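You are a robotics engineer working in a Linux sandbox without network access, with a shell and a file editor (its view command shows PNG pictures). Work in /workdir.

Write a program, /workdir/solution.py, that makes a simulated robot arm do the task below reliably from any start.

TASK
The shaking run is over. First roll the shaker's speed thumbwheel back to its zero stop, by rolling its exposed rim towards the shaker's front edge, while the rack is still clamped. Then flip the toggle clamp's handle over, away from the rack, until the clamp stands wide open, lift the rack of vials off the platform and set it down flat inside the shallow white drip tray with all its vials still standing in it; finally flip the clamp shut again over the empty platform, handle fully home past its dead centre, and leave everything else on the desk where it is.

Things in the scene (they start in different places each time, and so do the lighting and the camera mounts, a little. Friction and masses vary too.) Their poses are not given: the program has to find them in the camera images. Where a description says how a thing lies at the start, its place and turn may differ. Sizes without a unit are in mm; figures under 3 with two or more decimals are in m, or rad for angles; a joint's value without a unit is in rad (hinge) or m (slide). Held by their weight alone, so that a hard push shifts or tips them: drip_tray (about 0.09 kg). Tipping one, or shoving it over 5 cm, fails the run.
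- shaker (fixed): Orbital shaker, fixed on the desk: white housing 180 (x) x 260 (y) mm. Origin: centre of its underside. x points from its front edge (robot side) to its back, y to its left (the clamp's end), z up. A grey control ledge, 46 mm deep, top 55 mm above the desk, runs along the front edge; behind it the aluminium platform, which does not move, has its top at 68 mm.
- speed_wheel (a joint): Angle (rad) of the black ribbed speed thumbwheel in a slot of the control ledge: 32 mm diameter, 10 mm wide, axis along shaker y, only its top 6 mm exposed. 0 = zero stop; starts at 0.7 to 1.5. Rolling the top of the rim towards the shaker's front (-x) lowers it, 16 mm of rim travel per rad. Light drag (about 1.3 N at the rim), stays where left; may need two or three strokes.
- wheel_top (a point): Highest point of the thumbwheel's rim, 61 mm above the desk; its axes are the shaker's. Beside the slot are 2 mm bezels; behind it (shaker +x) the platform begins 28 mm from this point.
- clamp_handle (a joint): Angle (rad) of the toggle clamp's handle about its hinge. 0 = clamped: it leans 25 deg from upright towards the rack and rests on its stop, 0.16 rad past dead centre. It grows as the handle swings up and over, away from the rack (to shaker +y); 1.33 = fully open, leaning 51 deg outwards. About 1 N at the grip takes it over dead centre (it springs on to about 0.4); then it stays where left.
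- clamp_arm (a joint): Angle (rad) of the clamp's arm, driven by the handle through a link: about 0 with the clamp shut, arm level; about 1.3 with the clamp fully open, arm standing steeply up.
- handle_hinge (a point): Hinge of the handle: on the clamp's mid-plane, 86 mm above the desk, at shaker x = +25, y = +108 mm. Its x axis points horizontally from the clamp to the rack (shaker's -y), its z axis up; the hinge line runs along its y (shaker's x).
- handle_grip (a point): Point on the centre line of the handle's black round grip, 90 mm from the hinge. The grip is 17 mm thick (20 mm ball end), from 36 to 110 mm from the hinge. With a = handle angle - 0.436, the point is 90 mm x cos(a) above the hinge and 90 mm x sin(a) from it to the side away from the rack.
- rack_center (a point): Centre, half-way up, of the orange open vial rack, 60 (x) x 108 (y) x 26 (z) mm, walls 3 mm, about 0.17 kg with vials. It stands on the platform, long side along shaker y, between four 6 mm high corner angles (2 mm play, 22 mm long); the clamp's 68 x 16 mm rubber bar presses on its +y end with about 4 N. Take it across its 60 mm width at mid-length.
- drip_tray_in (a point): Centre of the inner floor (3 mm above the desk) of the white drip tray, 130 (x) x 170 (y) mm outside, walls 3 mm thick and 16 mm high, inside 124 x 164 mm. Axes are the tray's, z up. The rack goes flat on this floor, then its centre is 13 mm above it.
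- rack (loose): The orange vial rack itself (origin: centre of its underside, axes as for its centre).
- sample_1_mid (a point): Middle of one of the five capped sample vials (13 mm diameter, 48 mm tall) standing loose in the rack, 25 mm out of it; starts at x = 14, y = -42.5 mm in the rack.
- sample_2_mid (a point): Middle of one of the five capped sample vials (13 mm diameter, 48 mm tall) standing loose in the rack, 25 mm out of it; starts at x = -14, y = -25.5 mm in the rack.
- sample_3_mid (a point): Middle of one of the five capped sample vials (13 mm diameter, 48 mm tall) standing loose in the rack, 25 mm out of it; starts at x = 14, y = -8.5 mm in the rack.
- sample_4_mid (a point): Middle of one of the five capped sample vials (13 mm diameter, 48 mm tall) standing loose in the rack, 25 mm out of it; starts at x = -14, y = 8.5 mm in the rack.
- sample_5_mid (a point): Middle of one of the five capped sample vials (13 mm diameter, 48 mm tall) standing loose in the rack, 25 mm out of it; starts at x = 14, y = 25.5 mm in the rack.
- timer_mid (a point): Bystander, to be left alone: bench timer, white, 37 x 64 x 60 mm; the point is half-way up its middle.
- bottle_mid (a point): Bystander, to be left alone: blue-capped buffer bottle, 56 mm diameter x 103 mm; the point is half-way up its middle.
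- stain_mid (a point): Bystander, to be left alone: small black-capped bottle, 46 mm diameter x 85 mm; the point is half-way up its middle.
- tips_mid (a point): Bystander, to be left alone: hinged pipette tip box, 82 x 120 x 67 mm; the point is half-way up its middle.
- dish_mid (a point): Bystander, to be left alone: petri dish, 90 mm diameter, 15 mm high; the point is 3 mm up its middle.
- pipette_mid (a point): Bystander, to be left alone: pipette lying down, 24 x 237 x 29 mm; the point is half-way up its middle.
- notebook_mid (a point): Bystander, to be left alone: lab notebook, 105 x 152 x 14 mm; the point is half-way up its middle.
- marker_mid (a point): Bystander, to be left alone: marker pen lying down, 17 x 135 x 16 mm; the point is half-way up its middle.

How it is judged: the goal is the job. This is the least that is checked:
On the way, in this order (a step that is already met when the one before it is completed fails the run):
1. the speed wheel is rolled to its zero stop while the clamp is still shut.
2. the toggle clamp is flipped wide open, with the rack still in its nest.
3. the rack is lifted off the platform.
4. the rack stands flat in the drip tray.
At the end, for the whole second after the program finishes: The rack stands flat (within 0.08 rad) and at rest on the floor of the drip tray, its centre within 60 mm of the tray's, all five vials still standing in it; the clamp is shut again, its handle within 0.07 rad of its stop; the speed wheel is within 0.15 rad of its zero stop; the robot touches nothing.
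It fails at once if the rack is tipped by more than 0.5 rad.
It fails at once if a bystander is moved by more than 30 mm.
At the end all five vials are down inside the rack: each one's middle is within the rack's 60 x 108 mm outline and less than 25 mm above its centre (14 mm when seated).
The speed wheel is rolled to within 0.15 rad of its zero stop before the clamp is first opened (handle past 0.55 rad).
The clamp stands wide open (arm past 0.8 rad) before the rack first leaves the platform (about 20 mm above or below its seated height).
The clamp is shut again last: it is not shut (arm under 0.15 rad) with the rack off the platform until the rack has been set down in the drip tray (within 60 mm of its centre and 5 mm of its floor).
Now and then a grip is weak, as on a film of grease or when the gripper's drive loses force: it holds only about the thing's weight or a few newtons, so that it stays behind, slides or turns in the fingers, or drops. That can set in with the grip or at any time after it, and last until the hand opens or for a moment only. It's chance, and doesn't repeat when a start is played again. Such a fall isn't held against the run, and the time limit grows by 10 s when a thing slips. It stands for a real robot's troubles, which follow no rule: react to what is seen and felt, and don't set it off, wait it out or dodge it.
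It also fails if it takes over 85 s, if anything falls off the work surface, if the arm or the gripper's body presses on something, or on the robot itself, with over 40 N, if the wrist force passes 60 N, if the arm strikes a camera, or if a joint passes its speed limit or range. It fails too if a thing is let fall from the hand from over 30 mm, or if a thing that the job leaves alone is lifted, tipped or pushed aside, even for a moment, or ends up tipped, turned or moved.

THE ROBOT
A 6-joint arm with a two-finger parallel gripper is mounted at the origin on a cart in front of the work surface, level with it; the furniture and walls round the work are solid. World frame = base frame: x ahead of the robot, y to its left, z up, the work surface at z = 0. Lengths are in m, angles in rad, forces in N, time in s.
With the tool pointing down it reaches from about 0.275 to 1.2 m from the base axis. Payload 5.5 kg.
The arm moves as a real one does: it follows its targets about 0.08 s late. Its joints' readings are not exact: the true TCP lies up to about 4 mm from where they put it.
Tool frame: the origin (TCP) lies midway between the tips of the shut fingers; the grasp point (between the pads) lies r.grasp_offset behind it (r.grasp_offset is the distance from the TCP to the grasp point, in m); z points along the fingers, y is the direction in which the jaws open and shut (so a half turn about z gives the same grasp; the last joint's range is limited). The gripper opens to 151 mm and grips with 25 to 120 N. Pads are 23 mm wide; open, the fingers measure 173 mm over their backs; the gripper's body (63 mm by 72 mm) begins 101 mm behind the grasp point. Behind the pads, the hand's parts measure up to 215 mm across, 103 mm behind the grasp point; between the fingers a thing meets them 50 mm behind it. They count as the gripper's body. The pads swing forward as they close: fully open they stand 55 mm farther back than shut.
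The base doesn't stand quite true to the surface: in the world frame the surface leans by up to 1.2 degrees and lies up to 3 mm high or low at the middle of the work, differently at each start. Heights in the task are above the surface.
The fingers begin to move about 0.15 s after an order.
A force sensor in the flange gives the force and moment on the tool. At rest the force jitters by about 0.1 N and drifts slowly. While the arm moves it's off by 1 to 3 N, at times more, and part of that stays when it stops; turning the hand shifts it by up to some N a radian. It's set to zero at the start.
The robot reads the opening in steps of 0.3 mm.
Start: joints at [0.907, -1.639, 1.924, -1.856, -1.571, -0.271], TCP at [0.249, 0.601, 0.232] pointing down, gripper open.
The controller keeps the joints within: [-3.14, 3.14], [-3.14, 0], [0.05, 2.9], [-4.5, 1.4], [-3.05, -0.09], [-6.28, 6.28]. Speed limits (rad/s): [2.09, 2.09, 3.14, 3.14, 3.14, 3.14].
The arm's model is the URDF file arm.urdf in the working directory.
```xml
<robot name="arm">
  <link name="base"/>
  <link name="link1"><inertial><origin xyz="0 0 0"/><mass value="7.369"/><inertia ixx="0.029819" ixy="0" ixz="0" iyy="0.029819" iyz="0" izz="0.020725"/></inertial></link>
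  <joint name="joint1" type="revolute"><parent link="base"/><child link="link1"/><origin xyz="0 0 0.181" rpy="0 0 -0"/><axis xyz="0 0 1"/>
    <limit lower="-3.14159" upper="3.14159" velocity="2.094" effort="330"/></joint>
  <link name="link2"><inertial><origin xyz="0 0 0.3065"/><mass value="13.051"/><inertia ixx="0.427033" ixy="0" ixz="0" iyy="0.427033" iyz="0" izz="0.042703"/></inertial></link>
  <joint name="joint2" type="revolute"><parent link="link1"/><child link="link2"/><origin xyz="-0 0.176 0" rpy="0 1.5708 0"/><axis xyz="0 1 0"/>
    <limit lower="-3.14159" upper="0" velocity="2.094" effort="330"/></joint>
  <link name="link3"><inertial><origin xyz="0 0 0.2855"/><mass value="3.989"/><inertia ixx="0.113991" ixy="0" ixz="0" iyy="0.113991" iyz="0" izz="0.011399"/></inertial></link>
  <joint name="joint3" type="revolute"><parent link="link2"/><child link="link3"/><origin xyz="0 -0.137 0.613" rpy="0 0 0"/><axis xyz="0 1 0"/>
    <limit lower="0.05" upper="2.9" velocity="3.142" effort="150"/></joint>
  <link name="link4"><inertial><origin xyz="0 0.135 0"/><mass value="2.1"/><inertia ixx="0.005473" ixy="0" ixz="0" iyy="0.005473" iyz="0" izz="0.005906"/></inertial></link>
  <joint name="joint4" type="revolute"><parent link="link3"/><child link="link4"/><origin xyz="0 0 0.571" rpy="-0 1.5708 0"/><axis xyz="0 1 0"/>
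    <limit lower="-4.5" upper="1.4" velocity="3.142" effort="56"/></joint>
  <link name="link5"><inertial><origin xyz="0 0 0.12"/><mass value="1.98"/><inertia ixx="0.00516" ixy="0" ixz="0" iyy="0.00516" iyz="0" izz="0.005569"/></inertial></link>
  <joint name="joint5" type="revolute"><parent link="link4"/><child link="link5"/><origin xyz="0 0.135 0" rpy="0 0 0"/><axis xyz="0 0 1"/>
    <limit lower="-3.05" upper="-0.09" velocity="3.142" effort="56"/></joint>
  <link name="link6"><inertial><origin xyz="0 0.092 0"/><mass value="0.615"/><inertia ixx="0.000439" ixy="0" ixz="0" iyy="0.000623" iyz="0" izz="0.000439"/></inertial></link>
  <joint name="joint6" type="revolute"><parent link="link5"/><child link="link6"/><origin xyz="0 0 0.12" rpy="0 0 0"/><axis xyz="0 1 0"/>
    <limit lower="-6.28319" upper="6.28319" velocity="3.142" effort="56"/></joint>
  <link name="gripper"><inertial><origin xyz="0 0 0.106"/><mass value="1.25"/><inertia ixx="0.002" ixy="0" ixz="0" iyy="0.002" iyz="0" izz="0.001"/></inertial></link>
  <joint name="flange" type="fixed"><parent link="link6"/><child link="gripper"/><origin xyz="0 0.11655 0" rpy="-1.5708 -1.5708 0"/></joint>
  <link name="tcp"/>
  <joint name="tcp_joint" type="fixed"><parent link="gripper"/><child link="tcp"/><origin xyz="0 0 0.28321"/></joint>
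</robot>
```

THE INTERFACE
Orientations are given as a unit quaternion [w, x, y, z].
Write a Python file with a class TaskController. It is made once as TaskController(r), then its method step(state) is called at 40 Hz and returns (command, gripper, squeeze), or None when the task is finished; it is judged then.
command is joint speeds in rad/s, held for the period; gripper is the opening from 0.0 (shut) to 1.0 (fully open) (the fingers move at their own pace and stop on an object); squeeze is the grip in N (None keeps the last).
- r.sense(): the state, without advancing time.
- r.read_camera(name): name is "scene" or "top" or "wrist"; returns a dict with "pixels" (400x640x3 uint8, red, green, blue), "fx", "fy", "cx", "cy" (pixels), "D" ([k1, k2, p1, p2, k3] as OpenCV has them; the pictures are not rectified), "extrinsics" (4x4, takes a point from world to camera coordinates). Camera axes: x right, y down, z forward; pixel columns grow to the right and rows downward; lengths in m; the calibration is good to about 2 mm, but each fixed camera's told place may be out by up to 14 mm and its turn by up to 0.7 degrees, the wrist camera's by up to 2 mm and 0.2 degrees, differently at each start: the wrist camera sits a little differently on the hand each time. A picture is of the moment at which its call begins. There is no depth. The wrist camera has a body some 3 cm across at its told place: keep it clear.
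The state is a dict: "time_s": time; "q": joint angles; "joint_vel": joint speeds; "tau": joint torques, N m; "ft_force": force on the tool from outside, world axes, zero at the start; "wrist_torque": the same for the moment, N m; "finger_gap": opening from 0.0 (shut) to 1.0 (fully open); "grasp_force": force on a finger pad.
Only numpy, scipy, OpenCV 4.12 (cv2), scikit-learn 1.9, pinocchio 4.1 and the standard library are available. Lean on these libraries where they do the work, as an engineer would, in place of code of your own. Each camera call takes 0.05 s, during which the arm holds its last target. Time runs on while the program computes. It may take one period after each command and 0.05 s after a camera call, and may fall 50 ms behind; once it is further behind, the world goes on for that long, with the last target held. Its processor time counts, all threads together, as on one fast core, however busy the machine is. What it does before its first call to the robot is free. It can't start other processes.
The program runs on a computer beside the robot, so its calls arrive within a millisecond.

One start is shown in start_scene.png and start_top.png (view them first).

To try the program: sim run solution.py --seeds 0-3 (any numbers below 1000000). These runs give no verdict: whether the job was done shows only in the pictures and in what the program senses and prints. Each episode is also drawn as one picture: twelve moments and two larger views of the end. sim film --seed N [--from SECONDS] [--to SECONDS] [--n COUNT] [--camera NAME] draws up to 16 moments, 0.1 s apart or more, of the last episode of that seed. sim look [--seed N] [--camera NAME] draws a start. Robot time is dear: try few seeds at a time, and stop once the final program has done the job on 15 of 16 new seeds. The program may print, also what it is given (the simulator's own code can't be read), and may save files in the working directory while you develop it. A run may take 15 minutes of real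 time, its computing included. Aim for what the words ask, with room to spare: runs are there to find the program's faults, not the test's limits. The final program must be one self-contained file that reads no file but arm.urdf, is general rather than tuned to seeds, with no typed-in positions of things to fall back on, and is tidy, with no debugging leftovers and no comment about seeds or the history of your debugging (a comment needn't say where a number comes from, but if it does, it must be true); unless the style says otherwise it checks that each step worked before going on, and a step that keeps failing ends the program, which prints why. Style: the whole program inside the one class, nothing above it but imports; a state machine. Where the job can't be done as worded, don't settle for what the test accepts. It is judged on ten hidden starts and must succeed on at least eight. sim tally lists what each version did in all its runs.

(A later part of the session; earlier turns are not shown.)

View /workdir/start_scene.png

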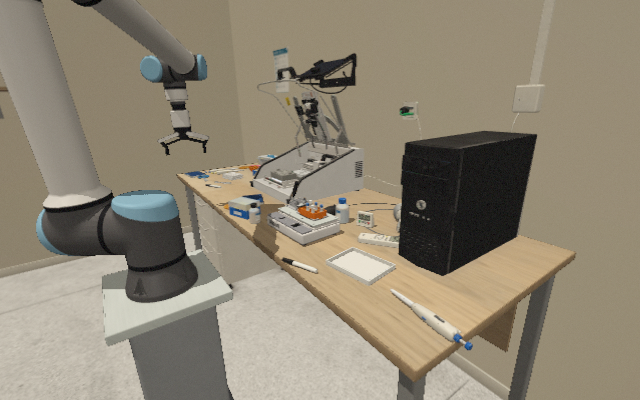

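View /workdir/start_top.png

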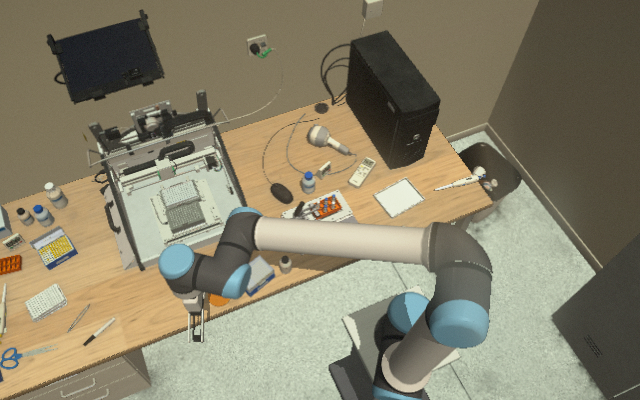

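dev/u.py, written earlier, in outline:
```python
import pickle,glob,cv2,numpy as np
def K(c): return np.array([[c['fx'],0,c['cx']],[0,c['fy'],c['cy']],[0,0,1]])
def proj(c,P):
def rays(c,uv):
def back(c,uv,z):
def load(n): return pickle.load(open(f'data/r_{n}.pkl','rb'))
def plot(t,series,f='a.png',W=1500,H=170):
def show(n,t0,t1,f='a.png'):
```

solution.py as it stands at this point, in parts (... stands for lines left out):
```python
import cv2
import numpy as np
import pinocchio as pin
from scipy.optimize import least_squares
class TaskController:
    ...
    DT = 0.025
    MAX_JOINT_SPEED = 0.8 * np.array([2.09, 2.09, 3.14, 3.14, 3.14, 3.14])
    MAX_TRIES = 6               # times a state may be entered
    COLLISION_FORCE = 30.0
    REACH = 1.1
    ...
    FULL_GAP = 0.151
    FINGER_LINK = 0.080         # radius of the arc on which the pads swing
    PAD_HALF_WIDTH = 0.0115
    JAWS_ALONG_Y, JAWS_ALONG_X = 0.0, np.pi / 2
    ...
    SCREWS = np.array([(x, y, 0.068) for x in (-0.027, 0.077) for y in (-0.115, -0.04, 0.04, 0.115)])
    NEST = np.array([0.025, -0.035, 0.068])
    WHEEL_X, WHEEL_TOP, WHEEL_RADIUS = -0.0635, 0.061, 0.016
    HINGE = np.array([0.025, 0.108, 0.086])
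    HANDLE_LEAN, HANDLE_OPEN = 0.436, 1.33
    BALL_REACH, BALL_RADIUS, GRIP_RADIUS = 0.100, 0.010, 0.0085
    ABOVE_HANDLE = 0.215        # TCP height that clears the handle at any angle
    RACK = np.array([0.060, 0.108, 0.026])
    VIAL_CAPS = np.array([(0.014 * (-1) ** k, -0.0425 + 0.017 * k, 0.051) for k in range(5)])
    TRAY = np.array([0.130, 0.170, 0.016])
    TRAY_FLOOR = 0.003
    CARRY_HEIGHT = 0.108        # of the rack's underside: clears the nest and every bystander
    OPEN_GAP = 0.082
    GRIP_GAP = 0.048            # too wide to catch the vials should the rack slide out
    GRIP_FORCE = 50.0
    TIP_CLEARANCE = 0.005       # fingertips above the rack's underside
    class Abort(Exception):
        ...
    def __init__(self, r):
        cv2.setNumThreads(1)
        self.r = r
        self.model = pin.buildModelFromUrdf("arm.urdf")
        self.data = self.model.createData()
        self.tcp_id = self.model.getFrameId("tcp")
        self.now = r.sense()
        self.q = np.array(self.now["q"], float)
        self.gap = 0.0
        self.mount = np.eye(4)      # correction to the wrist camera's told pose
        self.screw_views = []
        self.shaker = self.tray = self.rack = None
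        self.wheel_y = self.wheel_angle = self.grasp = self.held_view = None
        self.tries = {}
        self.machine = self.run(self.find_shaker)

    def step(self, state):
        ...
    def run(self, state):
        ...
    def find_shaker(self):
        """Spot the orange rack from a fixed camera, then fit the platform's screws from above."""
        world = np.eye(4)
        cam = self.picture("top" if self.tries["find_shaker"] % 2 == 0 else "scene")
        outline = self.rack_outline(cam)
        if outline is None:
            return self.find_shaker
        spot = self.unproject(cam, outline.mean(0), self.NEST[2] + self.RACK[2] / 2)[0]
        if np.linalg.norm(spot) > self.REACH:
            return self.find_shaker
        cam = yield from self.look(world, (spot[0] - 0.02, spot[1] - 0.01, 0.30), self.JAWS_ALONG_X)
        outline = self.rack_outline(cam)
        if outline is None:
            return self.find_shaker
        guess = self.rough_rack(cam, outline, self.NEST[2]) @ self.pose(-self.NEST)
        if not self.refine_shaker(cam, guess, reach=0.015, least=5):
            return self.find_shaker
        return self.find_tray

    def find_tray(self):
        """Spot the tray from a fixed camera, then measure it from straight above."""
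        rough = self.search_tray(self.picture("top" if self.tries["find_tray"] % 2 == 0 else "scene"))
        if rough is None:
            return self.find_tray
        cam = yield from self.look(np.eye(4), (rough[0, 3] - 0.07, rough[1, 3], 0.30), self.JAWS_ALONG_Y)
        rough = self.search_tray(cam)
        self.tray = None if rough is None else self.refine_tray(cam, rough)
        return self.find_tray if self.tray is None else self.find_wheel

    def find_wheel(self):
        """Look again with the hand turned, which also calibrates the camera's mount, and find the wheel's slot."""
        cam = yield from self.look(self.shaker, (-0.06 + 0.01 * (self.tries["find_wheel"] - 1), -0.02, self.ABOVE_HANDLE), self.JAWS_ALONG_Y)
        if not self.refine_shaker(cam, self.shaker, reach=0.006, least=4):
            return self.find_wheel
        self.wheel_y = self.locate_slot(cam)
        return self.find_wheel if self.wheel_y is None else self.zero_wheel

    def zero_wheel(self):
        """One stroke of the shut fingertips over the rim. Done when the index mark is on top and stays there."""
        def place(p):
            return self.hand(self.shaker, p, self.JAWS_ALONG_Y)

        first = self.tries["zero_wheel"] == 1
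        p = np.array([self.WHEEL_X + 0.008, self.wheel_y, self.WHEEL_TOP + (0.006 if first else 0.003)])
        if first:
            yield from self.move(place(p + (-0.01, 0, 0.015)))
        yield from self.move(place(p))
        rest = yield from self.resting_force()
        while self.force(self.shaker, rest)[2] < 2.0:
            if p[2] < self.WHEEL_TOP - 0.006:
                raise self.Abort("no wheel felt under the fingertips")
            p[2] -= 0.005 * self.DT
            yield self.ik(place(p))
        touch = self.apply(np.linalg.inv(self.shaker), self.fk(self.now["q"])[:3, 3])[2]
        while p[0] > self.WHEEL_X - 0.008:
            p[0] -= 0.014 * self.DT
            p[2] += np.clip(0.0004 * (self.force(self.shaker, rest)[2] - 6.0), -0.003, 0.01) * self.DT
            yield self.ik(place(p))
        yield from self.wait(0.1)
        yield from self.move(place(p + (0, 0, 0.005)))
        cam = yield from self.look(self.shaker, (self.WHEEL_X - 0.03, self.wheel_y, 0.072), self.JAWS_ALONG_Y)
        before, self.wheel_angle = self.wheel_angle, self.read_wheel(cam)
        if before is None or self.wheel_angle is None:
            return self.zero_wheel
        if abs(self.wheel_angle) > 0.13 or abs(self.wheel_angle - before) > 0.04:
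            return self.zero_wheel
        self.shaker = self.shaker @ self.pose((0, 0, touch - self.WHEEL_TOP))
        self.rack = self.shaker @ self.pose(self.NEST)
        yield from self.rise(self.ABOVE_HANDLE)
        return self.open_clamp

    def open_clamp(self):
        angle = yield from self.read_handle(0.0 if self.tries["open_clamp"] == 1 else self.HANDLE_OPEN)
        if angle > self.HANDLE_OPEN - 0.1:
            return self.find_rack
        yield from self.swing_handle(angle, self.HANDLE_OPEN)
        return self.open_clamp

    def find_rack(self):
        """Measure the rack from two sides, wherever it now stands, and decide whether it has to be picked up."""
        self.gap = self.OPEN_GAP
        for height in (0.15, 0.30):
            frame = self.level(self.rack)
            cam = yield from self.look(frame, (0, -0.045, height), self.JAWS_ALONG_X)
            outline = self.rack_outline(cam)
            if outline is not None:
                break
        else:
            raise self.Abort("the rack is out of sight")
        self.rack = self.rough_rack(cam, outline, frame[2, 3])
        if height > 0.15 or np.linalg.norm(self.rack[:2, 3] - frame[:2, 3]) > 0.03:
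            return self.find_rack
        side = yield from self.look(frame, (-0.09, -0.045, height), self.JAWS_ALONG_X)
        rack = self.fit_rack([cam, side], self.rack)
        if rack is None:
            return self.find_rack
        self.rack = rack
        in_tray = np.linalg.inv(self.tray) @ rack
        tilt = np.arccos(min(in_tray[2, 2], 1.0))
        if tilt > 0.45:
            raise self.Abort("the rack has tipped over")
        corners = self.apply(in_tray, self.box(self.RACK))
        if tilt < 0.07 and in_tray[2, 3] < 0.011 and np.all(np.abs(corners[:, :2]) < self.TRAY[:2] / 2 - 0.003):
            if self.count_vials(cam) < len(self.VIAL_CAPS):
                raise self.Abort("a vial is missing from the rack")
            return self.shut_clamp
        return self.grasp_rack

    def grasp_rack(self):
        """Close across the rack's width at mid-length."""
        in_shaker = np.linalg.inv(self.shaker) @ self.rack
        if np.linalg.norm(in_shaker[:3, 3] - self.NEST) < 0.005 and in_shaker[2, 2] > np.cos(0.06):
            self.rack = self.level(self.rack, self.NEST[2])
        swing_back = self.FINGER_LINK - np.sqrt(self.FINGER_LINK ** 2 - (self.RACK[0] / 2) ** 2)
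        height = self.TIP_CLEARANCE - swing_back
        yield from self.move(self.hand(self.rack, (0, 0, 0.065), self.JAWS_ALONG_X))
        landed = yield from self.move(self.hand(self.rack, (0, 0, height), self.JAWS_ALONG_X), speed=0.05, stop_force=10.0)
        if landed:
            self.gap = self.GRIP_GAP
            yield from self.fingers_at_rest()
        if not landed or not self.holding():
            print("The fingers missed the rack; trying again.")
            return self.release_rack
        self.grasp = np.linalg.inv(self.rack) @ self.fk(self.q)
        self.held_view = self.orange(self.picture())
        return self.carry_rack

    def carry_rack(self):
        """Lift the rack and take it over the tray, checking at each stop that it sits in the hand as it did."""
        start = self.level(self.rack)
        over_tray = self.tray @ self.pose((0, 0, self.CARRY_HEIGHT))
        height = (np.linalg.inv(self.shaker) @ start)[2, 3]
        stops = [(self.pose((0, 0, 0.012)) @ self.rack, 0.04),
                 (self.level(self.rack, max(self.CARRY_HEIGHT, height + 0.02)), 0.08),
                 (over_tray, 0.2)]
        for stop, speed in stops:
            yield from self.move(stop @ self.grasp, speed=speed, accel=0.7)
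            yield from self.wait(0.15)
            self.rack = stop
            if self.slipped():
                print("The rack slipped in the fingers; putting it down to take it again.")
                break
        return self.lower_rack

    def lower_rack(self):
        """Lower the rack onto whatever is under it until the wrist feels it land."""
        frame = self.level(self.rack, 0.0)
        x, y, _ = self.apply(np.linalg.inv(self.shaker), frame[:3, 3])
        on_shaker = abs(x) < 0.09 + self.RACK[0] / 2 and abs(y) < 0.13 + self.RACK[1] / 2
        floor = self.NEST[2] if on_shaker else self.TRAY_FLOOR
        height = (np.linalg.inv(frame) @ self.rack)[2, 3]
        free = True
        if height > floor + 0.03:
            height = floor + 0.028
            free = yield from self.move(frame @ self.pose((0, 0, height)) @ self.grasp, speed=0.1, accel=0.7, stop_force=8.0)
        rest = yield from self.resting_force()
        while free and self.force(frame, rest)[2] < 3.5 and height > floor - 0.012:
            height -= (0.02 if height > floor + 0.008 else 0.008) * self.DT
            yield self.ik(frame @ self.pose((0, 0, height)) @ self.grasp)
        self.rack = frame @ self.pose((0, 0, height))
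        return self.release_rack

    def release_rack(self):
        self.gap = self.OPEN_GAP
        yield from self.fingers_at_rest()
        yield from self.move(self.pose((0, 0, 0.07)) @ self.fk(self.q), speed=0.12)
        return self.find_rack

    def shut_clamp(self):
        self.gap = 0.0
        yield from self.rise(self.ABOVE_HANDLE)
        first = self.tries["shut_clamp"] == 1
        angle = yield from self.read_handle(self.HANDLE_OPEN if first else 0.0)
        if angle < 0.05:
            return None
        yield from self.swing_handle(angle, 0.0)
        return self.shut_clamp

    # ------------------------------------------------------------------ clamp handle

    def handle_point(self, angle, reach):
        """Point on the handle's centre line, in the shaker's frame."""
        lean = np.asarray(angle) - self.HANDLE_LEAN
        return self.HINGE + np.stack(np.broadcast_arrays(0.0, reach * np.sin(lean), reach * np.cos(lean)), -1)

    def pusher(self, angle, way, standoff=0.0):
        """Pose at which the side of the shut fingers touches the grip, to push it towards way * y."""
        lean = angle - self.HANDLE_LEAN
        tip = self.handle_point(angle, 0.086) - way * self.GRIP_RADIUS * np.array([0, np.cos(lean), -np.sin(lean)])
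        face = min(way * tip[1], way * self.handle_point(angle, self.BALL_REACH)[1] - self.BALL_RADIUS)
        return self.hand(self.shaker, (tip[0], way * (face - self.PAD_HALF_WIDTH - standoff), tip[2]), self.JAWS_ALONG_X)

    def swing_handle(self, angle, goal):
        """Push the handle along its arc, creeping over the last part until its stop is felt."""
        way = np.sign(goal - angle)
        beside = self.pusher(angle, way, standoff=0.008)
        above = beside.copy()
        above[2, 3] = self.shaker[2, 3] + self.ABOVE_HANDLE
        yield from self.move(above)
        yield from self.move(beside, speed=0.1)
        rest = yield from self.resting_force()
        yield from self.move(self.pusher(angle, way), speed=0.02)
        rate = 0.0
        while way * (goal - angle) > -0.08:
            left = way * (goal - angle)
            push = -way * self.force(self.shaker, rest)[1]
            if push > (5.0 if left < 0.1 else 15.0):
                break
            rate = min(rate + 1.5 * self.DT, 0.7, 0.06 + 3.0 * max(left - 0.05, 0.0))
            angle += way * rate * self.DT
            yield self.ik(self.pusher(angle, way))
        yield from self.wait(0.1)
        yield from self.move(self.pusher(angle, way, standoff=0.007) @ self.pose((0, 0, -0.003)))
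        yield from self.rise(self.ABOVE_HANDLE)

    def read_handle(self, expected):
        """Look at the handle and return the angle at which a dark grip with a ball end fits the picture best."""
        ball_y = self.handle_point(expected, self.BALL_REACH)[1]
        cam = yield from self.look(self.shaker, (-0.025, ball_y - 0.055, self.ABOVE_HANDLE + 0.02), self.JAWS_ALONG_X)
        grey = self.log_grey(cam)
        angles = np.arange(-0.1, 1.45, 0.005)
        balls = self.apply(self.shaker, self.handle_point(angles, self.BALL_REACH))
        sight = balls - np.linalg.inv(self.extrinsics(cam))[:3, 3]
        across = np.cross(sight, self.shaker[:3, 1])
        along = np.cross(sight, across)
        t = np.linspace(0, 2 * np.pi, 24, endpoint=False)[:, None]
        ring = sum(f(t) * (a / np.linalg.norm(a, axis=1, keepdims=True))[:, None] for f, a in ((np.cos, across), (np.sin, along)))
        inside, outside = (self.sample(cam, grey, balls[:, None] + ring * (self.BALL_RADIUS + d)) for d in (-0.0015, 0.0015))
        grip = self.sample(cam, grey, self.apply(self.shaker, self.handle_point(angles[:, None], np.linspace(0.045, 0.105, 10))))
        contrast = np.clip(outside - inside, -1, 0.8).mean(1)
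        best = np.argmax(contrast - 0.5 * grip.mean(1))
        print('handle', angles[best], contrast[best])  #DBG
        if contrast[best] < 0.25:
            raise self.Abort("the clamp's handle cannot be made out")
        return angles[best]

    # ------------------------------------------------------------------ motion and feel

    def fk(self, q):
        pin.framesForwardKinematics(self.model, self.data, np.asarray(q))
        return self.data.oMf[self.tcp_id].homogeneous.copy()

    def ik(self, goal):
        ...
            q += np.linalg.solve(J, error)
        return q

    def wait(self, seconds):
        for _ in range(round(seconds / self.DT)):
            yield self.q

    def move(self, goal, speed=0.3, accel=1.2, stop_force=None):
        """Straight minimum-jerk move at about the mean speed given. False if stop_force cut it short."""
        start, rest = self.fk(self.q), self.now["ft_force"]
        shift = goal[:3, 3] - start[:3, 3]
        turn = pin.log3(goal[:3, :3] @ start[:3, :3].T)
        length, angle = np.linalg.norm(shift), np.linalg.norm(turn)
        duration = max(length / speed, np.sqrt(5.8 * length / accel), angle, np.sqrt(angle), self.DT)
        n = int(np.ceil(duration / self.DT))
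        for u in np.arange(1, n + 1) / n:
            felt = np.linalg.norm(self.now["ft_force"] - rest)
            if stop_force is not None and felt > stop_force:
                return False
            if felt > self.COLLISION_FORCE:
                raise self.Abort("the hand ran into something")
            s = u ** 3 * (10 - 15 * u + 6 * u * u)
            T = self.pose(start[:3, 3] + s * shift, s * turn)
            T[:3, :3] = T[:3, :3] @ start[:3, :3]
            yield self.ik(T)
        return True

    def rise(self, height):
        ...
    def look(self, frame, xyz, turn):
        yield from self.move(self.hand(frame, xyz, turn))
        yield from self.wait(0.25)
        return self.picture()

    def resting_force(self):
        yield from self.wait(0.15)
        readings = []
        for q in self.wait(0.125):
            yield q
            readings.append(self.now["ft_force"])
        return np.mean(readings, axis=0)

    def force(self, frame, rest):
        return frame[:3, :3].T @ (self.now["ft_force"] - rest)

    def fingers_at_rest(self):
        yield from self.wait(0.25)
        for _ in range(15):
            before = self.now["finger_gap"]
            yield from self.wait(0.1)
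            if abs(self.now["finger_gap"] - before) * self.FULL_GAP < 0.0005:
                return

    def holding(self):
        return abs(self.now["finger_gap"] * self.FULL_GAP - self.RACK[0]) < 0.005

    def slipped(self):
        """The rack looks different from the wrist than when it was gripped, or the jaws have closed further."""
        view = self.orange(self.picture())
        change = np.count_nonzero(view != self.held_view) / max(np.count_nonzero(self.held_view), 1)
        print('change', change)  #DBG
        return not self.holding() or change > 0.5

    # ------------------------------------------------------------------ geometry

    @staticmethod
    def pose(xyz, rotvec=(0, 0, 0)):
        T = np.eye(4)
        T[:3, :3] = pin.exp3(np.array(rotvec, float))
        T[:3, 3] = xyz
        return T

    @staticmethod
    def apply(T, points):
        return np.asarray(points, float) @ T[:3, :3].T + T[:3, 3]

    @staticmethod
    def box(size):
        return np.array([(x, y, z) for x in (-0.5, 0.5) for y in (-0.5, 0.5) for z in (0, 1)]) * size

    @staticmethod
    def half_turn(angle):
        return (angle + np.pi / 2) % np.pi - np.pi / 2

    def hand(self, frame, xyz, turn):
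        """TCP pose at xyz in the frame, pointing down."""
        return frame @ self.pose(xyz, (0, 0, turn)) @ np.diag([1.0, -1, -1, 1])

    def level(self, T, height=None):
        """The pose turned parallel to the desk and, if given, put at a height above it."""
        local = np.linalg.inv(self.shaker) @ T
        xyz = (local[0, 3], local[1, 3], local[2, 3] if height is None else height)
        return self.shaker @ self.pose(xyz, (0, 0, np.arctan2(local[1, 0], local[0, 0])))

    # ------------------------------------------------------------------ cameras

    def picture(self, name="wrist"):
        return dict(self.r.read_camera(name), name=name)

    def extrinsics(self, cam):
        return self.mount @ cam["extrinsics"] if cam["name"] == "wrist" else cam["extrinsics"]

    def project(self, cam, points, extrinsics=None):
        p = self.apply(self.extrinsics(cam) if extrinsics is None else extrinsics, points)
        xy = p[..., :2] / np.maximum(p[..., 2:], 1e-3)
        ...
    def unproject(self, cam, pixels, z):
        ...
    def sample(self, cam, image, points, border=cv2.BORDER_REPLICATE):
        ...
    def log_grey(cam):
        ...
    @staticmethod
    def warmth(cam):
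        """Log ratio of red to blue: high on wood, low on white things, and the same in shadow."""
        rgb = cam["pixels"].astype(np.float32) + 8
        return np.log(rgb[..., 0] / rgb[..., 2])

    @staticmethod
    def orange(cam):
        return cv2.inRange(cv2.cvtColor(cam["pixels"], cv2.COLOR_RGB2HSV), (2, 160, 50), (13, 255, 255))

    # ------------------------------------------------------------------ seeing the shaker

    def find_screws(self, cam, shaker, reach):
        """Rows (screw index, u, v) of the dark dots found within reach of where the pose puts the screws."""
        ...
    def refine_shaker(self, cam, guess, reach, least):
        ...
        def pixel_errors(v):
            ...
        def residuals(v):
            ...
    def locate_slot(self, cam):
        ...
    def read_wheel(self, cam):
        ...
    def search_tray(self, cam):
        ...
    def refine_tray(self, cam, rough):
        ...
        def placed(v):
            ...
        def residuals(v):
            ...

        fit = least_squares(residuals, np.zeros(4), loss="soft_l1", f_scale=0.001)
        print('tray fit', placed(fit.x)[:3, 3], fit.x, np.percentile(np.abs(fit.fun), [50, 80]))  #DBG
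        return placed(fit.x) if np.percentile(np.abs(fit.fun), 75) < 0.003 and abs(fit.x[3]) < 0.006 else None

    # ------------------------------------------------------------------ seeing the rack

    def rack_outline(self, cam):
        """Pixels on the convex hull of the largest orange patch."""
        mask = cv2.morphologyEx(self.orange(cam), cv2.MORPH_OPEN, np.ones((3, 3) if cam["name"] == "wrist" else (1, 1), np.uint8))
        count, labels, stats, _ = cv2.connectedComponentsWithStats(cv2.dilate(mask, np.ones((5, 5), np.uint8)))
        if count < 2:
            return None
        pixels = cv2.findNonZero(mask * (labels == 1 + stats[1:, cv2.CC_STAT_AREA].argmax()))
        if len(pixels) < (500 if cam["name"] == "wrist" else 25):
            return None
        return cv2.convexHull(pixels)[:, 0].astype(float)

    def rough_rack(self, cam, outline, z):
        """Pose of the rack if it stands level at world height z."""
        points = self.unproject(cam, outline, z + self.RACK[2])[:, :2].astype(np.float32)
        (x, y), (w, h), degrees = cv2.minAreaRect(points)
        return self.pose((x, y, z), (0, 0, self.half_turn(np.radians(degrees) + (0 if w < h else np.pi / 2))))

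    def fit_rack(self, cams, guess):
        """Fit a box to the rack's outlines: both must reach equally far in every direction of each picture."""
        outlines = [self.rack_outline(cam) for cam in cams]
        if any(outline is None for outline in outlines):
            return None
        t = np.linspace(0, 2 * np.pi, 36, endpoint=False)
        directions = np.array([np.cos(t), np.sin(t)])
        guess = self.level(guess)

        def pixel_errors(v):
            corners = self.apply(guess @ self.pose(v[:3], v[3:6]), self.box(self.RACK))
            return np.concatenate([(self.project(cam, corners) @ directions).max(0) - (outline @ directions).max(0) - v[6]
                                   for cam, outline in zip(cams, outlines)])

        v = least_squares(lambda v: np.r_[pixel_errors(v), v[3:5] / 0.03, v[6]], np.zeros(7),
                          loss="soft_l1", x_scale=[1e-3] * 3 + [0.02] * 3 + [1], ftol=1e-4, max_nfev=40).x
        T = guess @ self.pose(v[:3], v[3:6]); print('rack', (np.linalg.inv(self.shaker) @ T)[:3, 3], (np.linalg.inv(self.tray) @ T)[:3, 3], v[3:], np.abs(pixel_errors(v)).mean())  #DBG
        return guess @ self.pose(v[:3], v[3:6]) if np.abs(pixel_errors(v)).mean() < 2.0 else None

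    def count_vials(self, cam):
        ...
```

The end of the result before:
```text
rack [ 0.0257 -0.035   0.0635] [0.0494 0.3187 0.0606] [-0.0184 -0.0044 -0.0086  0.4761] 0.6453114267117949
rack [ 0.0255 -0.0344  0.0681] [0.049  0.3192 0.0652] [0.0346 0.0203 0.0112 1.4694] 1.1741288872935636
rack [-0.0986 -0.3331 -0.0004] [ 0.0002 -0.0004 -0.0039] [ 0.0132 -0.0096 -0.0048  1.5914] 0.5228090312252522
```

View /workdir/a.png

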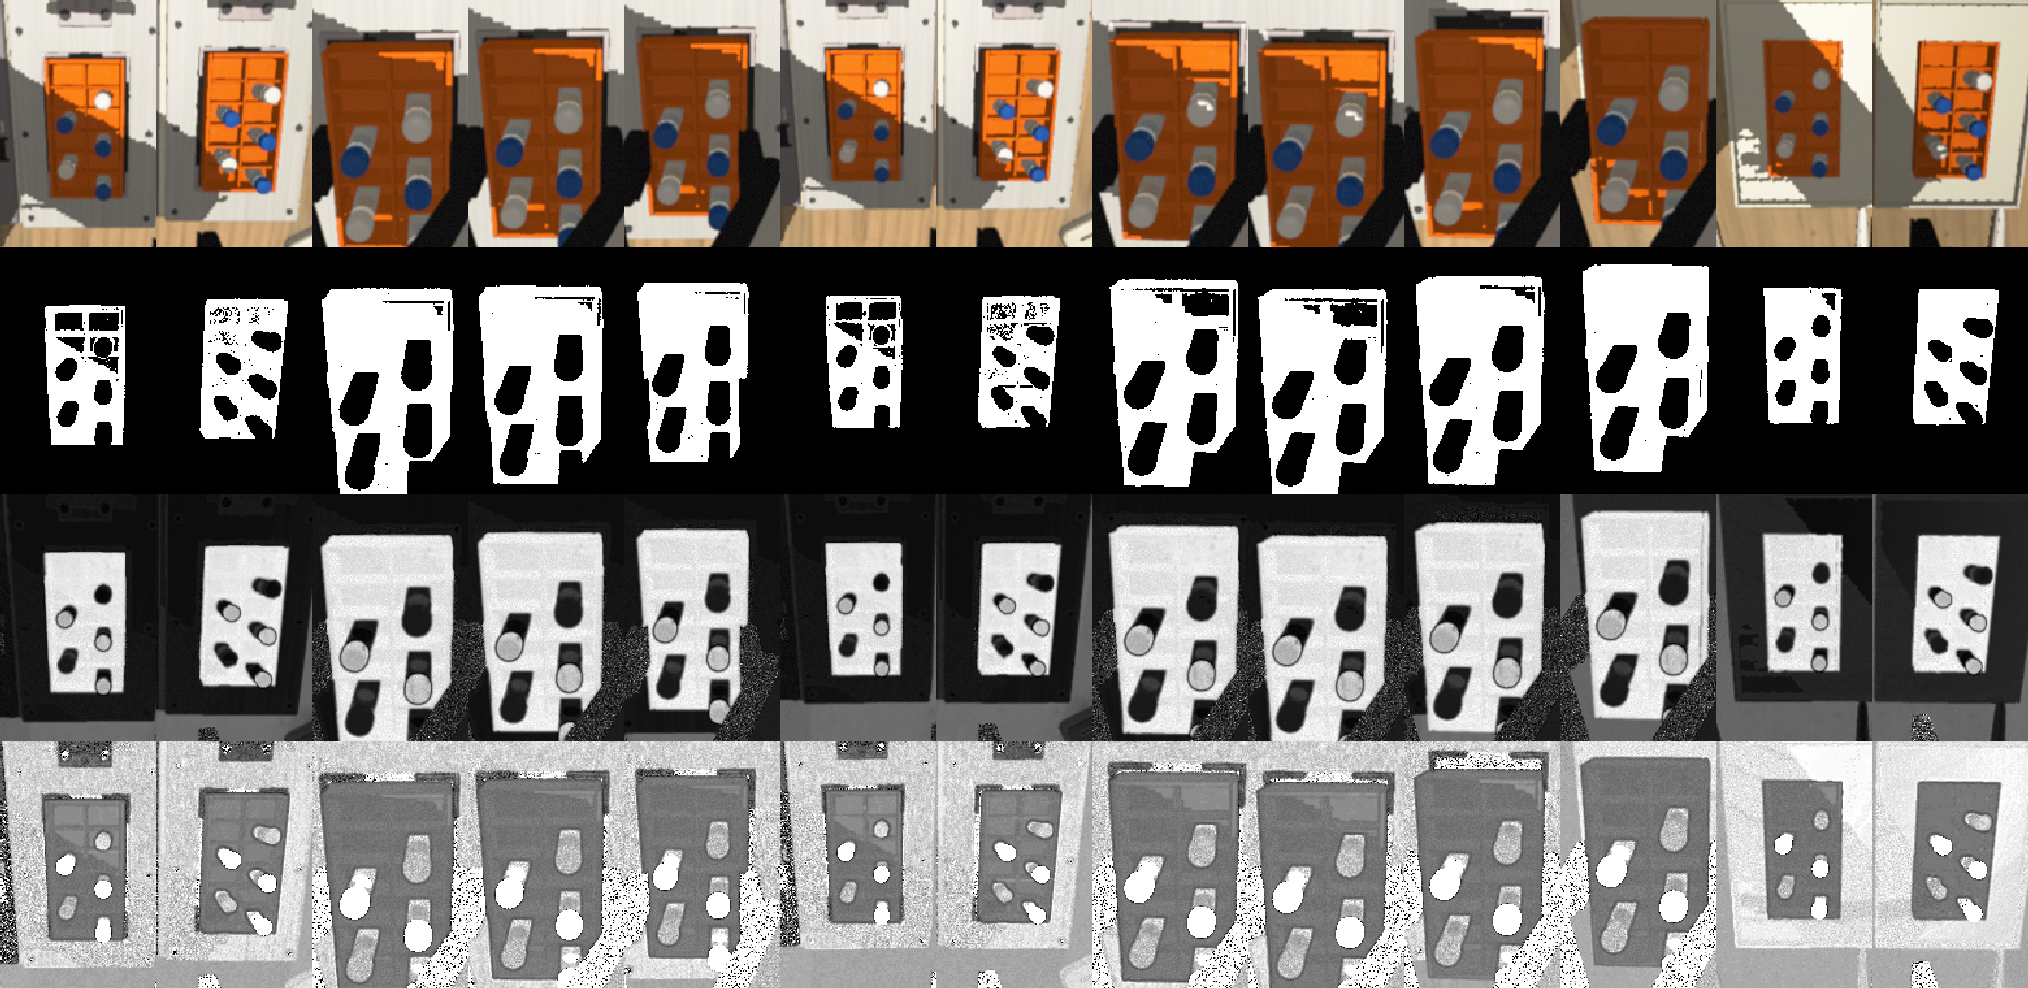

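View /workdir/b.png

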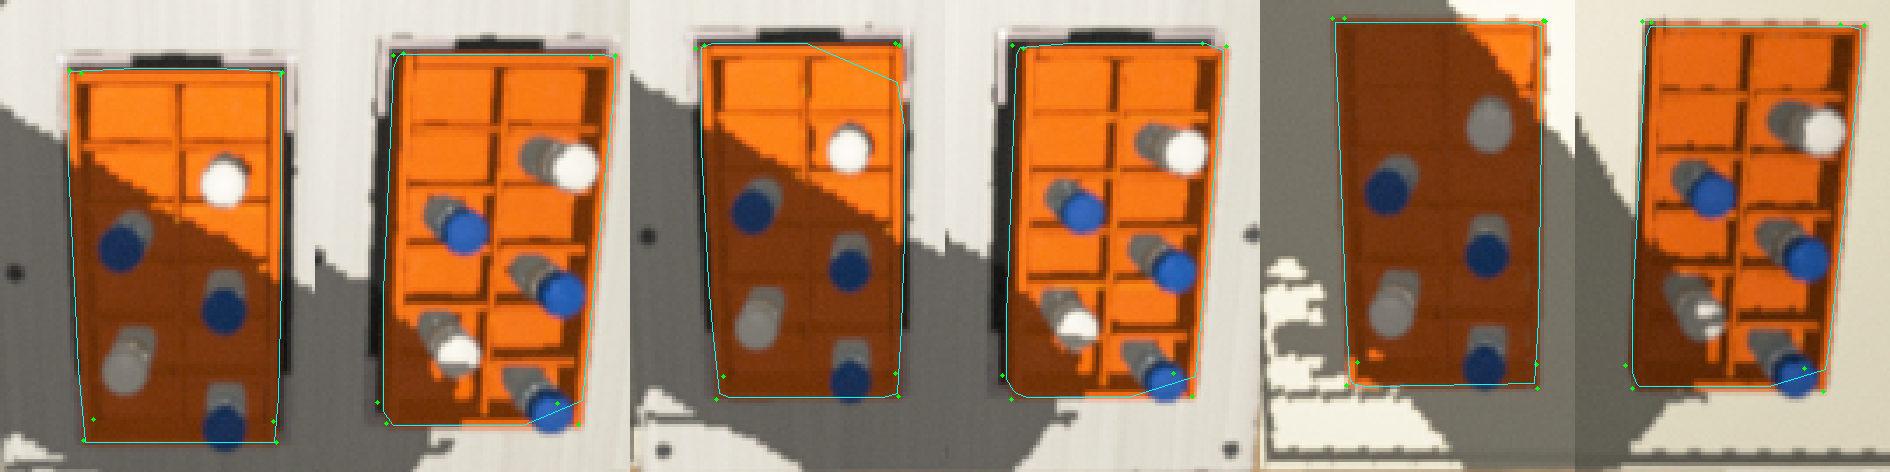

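```bash
cd /workdir; python - <<'E'
s=open('solution.py').read()
def between(a,b,new):
    global s
    i=s.index(a);j=s.index(b,i);s=s[:i]+new+s[j:]
def rep(a,b):
    global s
    assert a in s,a
    s=s.replace(a,b)
rep("""            return self.find_shaker
        return self.find_tray
""","""            return self.find_shaker
        return self.find_wheel
""")
between("    def find_tray(self)","    def zero_wheel",'''    def find_wheel(self):
        """Look again with the hand turned, which also calibrates the camera's mount, and find the wheel's slot."""
        x = -0.07 + 0.01 * self.tries["find_wheel"]
        cam = yield from self.look(self.shaker, (x, -0.02, self.ABOVE_HANDLE), self.JAWS_ALONG_Y)
        if not self.refine_shaker(cam, self.shaker, reach=0.006, least=4):
            return self.find_wheel
        self.wheel_y = self.locate_slot(cam)
        return self.find_wheel if self.wheel_y is None else self.find_tray

    def find_tray(self):
        """Spot the tray from a fixed camera, then measure it from straight above."""
        rough = self.search_tray(self.fixed_picture(self.tries["find_tray"]))
        if rough is None:
            return self.find_tray
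        cam = yield from self.look(np.eye(4), (rough[0, 3] - 0.07, rough[1, 3], 0.26), self.JAWS_ALONG_Y)
        rough = self.search_tray(cam)
        self.tray = None if rough is None else self.refine_tray(cam, rough)
        if self.tray is None:
            return self.find_tray
        yield from self.move(self.hand(self.shaker, (self.WHEEL_X, self.wheel_y, 0.13), self.JAWS_ALONG_Y))
        return self.zero_wheel

''')
rep('''self.picture("top" if self.tries["find_shaker"] % 2 == 0 else "scene")''','''self.fixed_picture(self.tries["find_shaker"])''')
rep('''cam = yield from self.look(world, (spot[0] - 0.02, spot[1] - 0.01, 0.30), self.JAWS_ALONG_X)''','''x = spot[0] - 0.02 * self.tries["find_shaker"]
        cam = yield from self.look(np.eye(4), (x, spot[1] - 0.01, 0.30), self.JAWS_ALONG_X)''')
rep("        world = np.eye(4)\n","")
rep("""        if first:
            yield from self.move(place(p + (-0.01, 0, 0.015)))
""","")
rep("""        self.rack = self.shaker @ self.pose(self.NEST)
""","""        self.tray = self.level(self.tray, 0.0)
        self.rack = self.shaker @ self.pose(self.NEST)
""")
between("    def open_clamp(self)","    # ------------------------------------------------------------------ clamp handle",'''    def open_clamp(self):
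        first = self.tries["open_clamp"] == 1
        angle = yield from self.read_handle(0.0 if first else self.HANDLE_OPEN)
        if first:
            self.shut_reading = angle
        if angle > self.HANDLE_OPEN - 0.1:
            return self.find_rack
        yield from self.swing_handle(angle, self.HANDLE_OPEN)
        return self.open_clamp

    def find_rack(self):
        """Measure the rack from two sides, wherever it now stands, and decide whether it has to be picked up."""
        self.gap = self.OPEN_GAP
        height = 0.15
        for _ in range(4):
            frame = self.level(self.rack, self.floor_under(self.rack))
            cam = yield from self.look(frame, (0, -0.045, height), self.JAWS_ALONG_X)
            outline = self.rack_outline(cam)
            if outline is None:
                height = 0.3
                continue
            self.rack = self.rough_rack(cam, outline, frame[2, 3])
            if np.linalg.norm(self.rack[:2, 3] - frame[:2, 3]) < 0.02 and height < 0.3:
                break
            height = 0.15
        else:
            raise self.Abort("the rack cannot be found")
        side = yield from self.look(frame, (-0.09, -0.045, height), self.JAWS_ALONG_X)
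        rack = self.fit_rack([cam, side], self.rack)
        if rack is None:
            return self.find_rack
        self.rack = rack
        if self.tilt(rack) > 0.45:
            raise self.Abort("the rack has tipped over")
        in_tray = np.linalg.inv(self.tray) @ rack
        corners = self.apply(in_tray, self.box(self.RACK))
        if self.tilt(rack) > 0.07 or in_tray[2, 3] > 0.012 or np.any(np.abs(corners[:, :2]) > self.TRAY[:2] / 2):
            return self.grasp_rack
        self.vials_seen = self.count_vials(cam)
        return self.shut_clamp

    def grasp_rack(self):
        """Close gently across the rack's width at mid-length."""
        floor = self.floor_under(self.rack)
        x, y, z = self.apply(np.linalg.inv(self.shaker), self.rack[:3, 3])
        if self.tilt(self.rack) < 0.08 and abs(z - floor) < 0.01:
            seated = np.hypot(x - self.NEST[0], y - self.NEST[1]) < 0.005
            self.rack = self.level(self.rack, floor + (0.0 if seated else 0.003))
        swing_back = self.FINGER_LINK - np.sqrt(self.FINGER_LINK ** 2 - (self.RACK[0] / 2) ** 2)
        yield from self.move(self.hand(self.rack, (0, 0, 0.065), self.JAWS_ALONG_X))
        goal = self.hand(self.rack, (0, 0, self.TIP_CLEARANCE - swing_back), self.JAWS_ALONG_X)
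        if not (yield from self.move(goal, speed=0.05, until=self.pressing(6.0))):
            yield from self.move(self.fk(self.now["q"]) @ self.pose((0, 0, -0.007)))
        self.grasp = np.linalg.inv(self.rack) @ self.fk(self.q)
        if self.grasp[2, 3] + swing_back < self.RACK[2] - 0.008:
            for self.gap in np.linspace(self.RACK[0] + 0.01, self.GRIP_GAP, 20):
                yield self.q
            yield from self.fingers_at_rest()
        self.held_view = self.rack_outline(self.picture())
        if self.rack_lost() or self.held_view is None:
            print("The fingers missed the rack; trying again.")
            return self.release_rack
        return self.carry_rack

    def carry_rack(self):
        """Lift the rack and take it over the tray, checking on the way that it sits in the hand as it did."""
        def grip_weak():
            return self.now["grasp_force"] < 0.4 * self.GRIP_FORCE

        legs = [(self.pose((0, 0, 0.012)) @ self.rack, 0.04, grip_weak),
                (self.level(self.rack, self.CARRY_HEIGHT), 0.1, grip_weak),
                (self.level(self.tray, self.CARRY_HEIGHT), 0.2, self.rack_lost)]
        for stop, speed, trouble in legs:
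            arrived = yield from self.move(stop @ self.grasp, speed=speed, accel=0.7, until=trouble)
            self.rack = self.fk(self.q) @ np.linalg.inv(self.grasp)
            if arrived:
                yield from self.wait(0.1)
            self.slipped = not arrived or self.rack_shifted()
            if self.slipped:
                print("The grip on the rack is not sound; setting it down.")
                break
        return self.lower_rack

    def lower_rack(self):
        """Lower the rack onto whatever is under it until the wrist feels it land."""
        def place(height):
            return self.level(self.rack, height) @ self.grasp

        floor = self.floor_under(self.rack)
        height = self.apply(np.linalg.inv(self.shaker), self.rack[:3, 3])[2]
        hover = floor + (0.026 if self.slipped else 0.014)
        free = not self.rack_lost()
        if free and height > hover:
            height, landed = hover, self.pressing(7.0)
            free = yield from self.move(place(hover), speed=0.1, accel=0.7, until=lambda: landed() or self.rack_lost())
        if free:
            rest = yield from self.resting_force()
            while self.force(self.shaker, rest)[2] < 3.5 and height > floor - 0.012 and not self.rack_lost():
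                height -= (0.018 if height > floor + 0.007 else 0.008) * self.DT
                yield self.ik(place(height))
        return self.release_rack

    def release_rack(self):
        self.gap = self.OPEN_GAP
        yield from self.fingers_at_rest()
        yield from self.move(self.fk(self.q) @ self.pose((0, 0, -0.07)), speed=0.12)
        return self.find_rack

    def shut_clamp(self):
        """Done when the handle looks as it did while it rested on its stop at the start."""
        self.gap = 0.0
        yield from self.rise(self.ABOVE_HANDLE)
        angle = yield from self.read_handle(self.HANDLE_OPEN if self.tries["shut_clamp"] == 1 else 0.0)
        if angle > self.shut_reading + 0.035:
            yield from self.swing_handle(angle, 0.0)
            return self.shut_clamp
        if self.vials_seen < len(self.VIAL_CAPS):
            raise self.Abort(f"only {self.vials_seen} vials can be seen standing in the rack")
        return None

''')
between("    def pusher(self","    def swing_handle",'''    def pusher(self, angle, way, standoff=0.0):
        """Pose at which the side of the shut fingers touches the handle, to push it towards way * y.

        Where the handle leans steeply towards the fingers they start low and slide up its ball,
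        so that friction helps to raise it instead of jamming it.
        """
        lean = way * (angle - self.HANDLE_LEAN)
        depth = 0.010 + 0.012 * abs(lean) + 0.018 * max(-lean - 0.45, 0.0)
        ball_y, ball_z = self.BALL_REACH * np.sin(lean), self.BALL_REACH * np.cos(lean)
        grip_y = (ball_z - depth) * np.tan(lean) - self.GRIP_RADIUS / np.cos(lean)
        face = min(ball_y - self.BALL_RADIUS, grip_y)
        tip = self.HINGE + (0, way * (face - self.PAD_HALF_WIDTH - standoff), ball_z - depth)
        return self.hand(self.shaker, tip, self.JAWS_ALONG_X)

''')
between("    def swing_handle","    def read_handle",'''    def swing_handle(self, angle, goal):
        """Push the handle along its arc, creeping over the last part until its stop is felt."""
        way = np.sign(goal - angle)
        angle -= way * 0.05
        beside = self.pusher(angle, way, standoff=0.005)
        above = beside.copy()
        above[2, 3] = self.shaker[2, 3] + self.ABOVE_HANDLE
        yield from self.move(above)
        if (yield from self.move(beside, speed=0.1, until=self.pressing(8.0))):
            yield from self.move(self.pusher(angle, way), speed=0.02)
            rest = yield from self.resting_force()
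            rate = 0.0
            while (left := way * (goal - angle)) > -0.08:
                if -way * self.force(self.shaker, rest)[1] > (5.0 if left < 0.1 else 15.0):
                    break
                rate = min(rate + 1.2 * self.DT, 0.7, 0.07 + 3.0 * max(left - 0.04, 0.0))
                angle += way * rate * self.DT
                yield self.ik(self.pusher(angle, way))
            print('swing end', angle)  #DBG
            yield from self.wait(0.1)
            yield from self.move(self.pusher(angle, way, standoff=0.007) @ self.pose((0, 0, -0.003)))
        yield from self.rise(self.ABOVE_HANDLE)

''')
between("    def read_handle","        grey = self.log_grey(cam)\n        angles",'''    def read_handle(self, expected):
        """Look where the handle's ball is expected, and failing that at the other end of its travel."""
        for guess in (expected, self.HANDLE_OPEN - expected, self.HANDLE_OPEN / 2):
            ball_y = self.handle_point(guess, self.BALL_REACH)[1]
            cam = yield from self.look(self.shaker, (-0.025, ball_y - 0.055, self.ABOVE_HANDLE + 0.02), self.JAWS_ALONG_X)
            angle = self.fit_handle(cam)
            if angle is not None:
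                return angle
        raise self.Abort("the clamp's handle cannot be made out")

    def fit_handle(self, cam):
        """The angle at which a dark grip with a ball end fits the picture best, if it fits well."""
''')
between("        if contrast[best] < 0.25","    # ------------------------------------------------------------------ motion",'''        in_view = self.project(cam, balls[best])[1] > 15
        return angles[best] if in_view and contrast[best] > 0.3 else None

''')
rep('''stop_force=None):
        """Straight minimum-jerk move at about the mean speed given. False if stop_force cut it short."""
        start, rest = self.fk(self.q), self.now["ft_force"]''','''until=None):
        """Straight minimum-jerk move at about the mean speed given. False if until() cut it short."""
        start, collided = self.fk(self.q), self.pressing(self.COLLISION_FORCE)''')
between("            felt = np.linalg.norm","                raise self.Abort(\"the hand ran","""            if until is not None and until():
                return False
            if collided():
""")
rep("    def fingers_at_rest(self):",'''    def pressing(self, limit):
        """A test of whether the force on the hand has since changed by more than the limit."""
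        rest = self.now["ft_force"]
        return lambda: np.linalg.norm(self.now["ft_force"] - rest) > limit

    def fingers_at_rest(self):''')
rep("""        yield from self.wait(0.25)
        for _ in range(15):""","""        yield from self.wait(0.15)
        for _ in range(15):""")
between("    def holding(self)","    # ------------------------------------------------------------------ geometry",'''    def rack_lost(self):
        return abs(self.now["finger_gap"] * self.FULL_GAP - self.RACK[0]) > 0.005

    def rack_shifted(self):
        """The rack's outline, seen from the wrist, is no longer where it was when the fingers closed."""
        outline = self.rack_outline(self.picture())
        if outline is None or self.rack_lost():
            return True
        print('shift', np.abs(self.extent(outline) - self.extent(self.held_view)).mean())  #DBG
        return np.abs(self.extent(outline) - self.extent(self.held_view)).mean() > 2.0

''')
rep("    def hand(self, frame",'''    @staticmethod
    def extent(pixels):
        """How far a set of pixels reaches in each of 36 directions."""
        t = np.linspace(0, 2 * np.pi, 36, endpoint=False)
        return (pixels @ np.array([np.cos(t), np.sin(t)])).max(0)

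    def tilt(self, T):
        return np.arccos(min(T[:3, 2] @ self.shaker[:3, 2], 1.0))

    def floor_under(self, T):
        """Height of the platform if the pose is over the shaker, else of the tray's floor."""
        x, y, _ = self.apply(np.linalg.inv(self.shaker), T[:3, 3])
        return self.NEST[2] if abs(x) < self.SHAKER[0] / 2 and abs(y) < self.SHAKER[1] / 2 else self.TRAY_FLOOR

    def hand(self, frame''')
rep("    SCREWS = ","    SHAKER = (0.180, 0.260)\n    SCREWS = ")
rep("    def extrinsics(self",'''    def fixed_picture(self, attempt):
        return self.picture("scene" if attempt % 2 else "top")

    def extrinsics(self''')
rep('''    def orange(cam):
        return cv2.inRange(cv2.cvtColor(cam["pixels"], cv2.COLOR_RGB2HSV), (2, 160, 50), (13, 255, 255))''','''    def orange(cam, top_hue=18):
        return cv2.inRange(cv2.cvtColor(cam["pixels"], cv2.COLOR_RGB2HSV), (2, 160, 50), (top_hue, 255, 255))''')
between("    def rack_outline","    def rough_rack",'''    def rack_outline(self, cam):
        """Convex hull of the orange patch that has the most pixels of the rack's reddish hue."""
        near = cam["name"] == "wrist"
        core = self.orange(cam, top_hue=12)
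        mask = cv2.morphologyEx(self.orange(cam), cv2.MORPH_OPEN, np.ones((3, 3), np.uint8)) if near else core
        count, labels = cv2.connectedComponents(cv2.dilate(mask, np.ones((5, 5), np.uint8)))
        votes = np.bincount(labels[(core & mask) > 0], minlength=count)
        if votes.max() < (200 if near else 20):
            return None
        return cv2.convexHull(cv2.findNonZero(mask * (labels == votes.argmax())))[:, 0].astype(float)

''')
rep("""        t = np.linspace(0, 2 * np.pi, 36, endpoint=False)
        directions = np.array([np.cos(t), np.sin(t)])
        guess = self.level(guess)
""","""        guess = self.level(guess)
""")
rep("""np.concatenate([(self.project(cam, corners) @ directions).max(0) - (outline @ directions).max(0) - v[6]""","""np.concatenate([self.extent(self.project(cam, corners)) - self.extent(outline) - v[6]""")
rep("""        self.wheel_y = self.wheel_angle = self.grasp = self.held_view = None
""","""        self.wheel_y = self.wheel_angle = self.shut_reading = None
        self.grasp = self.held_view = None
        self.slipped = False
        self.vials_seen = 0
""")
open('solution.py','w').write(s)
E
cat > dev/v4.py <<'E'
from u import *
exec(open('solution.py').read())
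s=TaskController.__new__(TaskController)
D=load(49124);P=D['pics'];s.shaker=D['shaker'];s.mount=D['mount'];s.tray=D['tray']
for c in P:
    if c['state']=='grasp_rack':h=s.rack_outline(c)
    if c['state']=='carry_rack':print(np.abs(s.extent(h)-s.extent(s.rack_outline(c))).mean())
F=[c for c in P if c['state']=='find_rack']
for a,b in zip(F[::2],F[1::2]):
    s.rack=s.fit_rack([a,b],s.rough_rack(a,s.rack_outline(a),.06 if a['t']<45 else 0));print(s.count_vials(a))
s.shaker=np.eye(4)
for a in np.arange(1.4,-.1,-.1):print(round(a,2),s.pusher(a,-1)[:3,3],s.pusher(a,1)[:3,3],s.handle_point(a,.1))
E
python dev/v4.py
```

```text
4.201518356515505
12.624634372599747
0.16393167388899915
0.5058958046426455
0.7001075551569804
rack [ 0.0257 -0.035   0.0635] [0.0494 0.3187 0.0606] [-0.0184 -0.0044 -0.0086  0.4761] 0.6453114267117949
5
rack [ 0.0265 -0.035   0.0635] [0.0502 0.3189 0.0605] [-0.0062  0.0031  0.0048  0.6117] 0.5940590771513108
5
rack [-0.0986 -0.3331 -0.0004] [ 0.0002 -0.0004 -0.0039] [ 0.0132 -0.0096 -0.0048  1.5914] 0.5228090312252522
5
1.4 [0.025  0.2116 0.1122] [0.025  0.1327 0.1215] [0.025  0.1901 0.143 ]
1.3 [0.025  0.2055 0.1231] [0.025  0.1356 0.1306] [0.025  0.184  0.1509]
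1.2 [0.025  0.1987 0.1334] [0.025  0.1355 0.139 ] [0.025  0.1772 0.1582]
1.1 [0.025  0.1911 0.1429] [0.025  0.1333 0.1468] [0.025  0.1696 0.1648]
1.0 [0.025  0.183  0.1517] [0.025  0.1293 0.1537] [0.025  0.1615 0.1705]
0.9 [0.025  0.1743 0.1596] [0.025  0.124  0.1599] [0.025  0.1528 0.1754]
0.8 [0.025  0.1651 0.1651] [0.025  0.1175 0.1651] [0.025  0.1436 0.1794]
0.7 [0.025  0.1556 0.1694] [0.025  0.1102 0.1694] [0.025  0.1341 0.1825]
0.6 [0.025  0.1458 0.1727] [0.025  0.1022 0.1727] [0.025  0.1243 0.1847]
0.5 [0.025  0.1359 0.175 ] [0.025  0.0929 0.175 ] [0.025  0.1144 0.1858]
0.4 [0.025  0.1259 0.1755] [0.025  0.0829 0.1755] [0.025  0.1044 0.1859]
0.3 [0.025  0.1161 0.1734] [0.025  0.0729 0.1734] [0.025  0.0944 0.1851]
0.2 [0.025  0.1079 0.1704] [0.025  0.0631 0.1704] [0.025  0.0846 0.1832]
0.1 [0.025  0.1004 0.1664] [0.025  0.0535 0.1664] [0.025  0.075  0.1804]
-0.0 [0.025  0.0937 0.1614] [0.025  0.0443 0.1614] [0.025  0.0658 0.1766]
```

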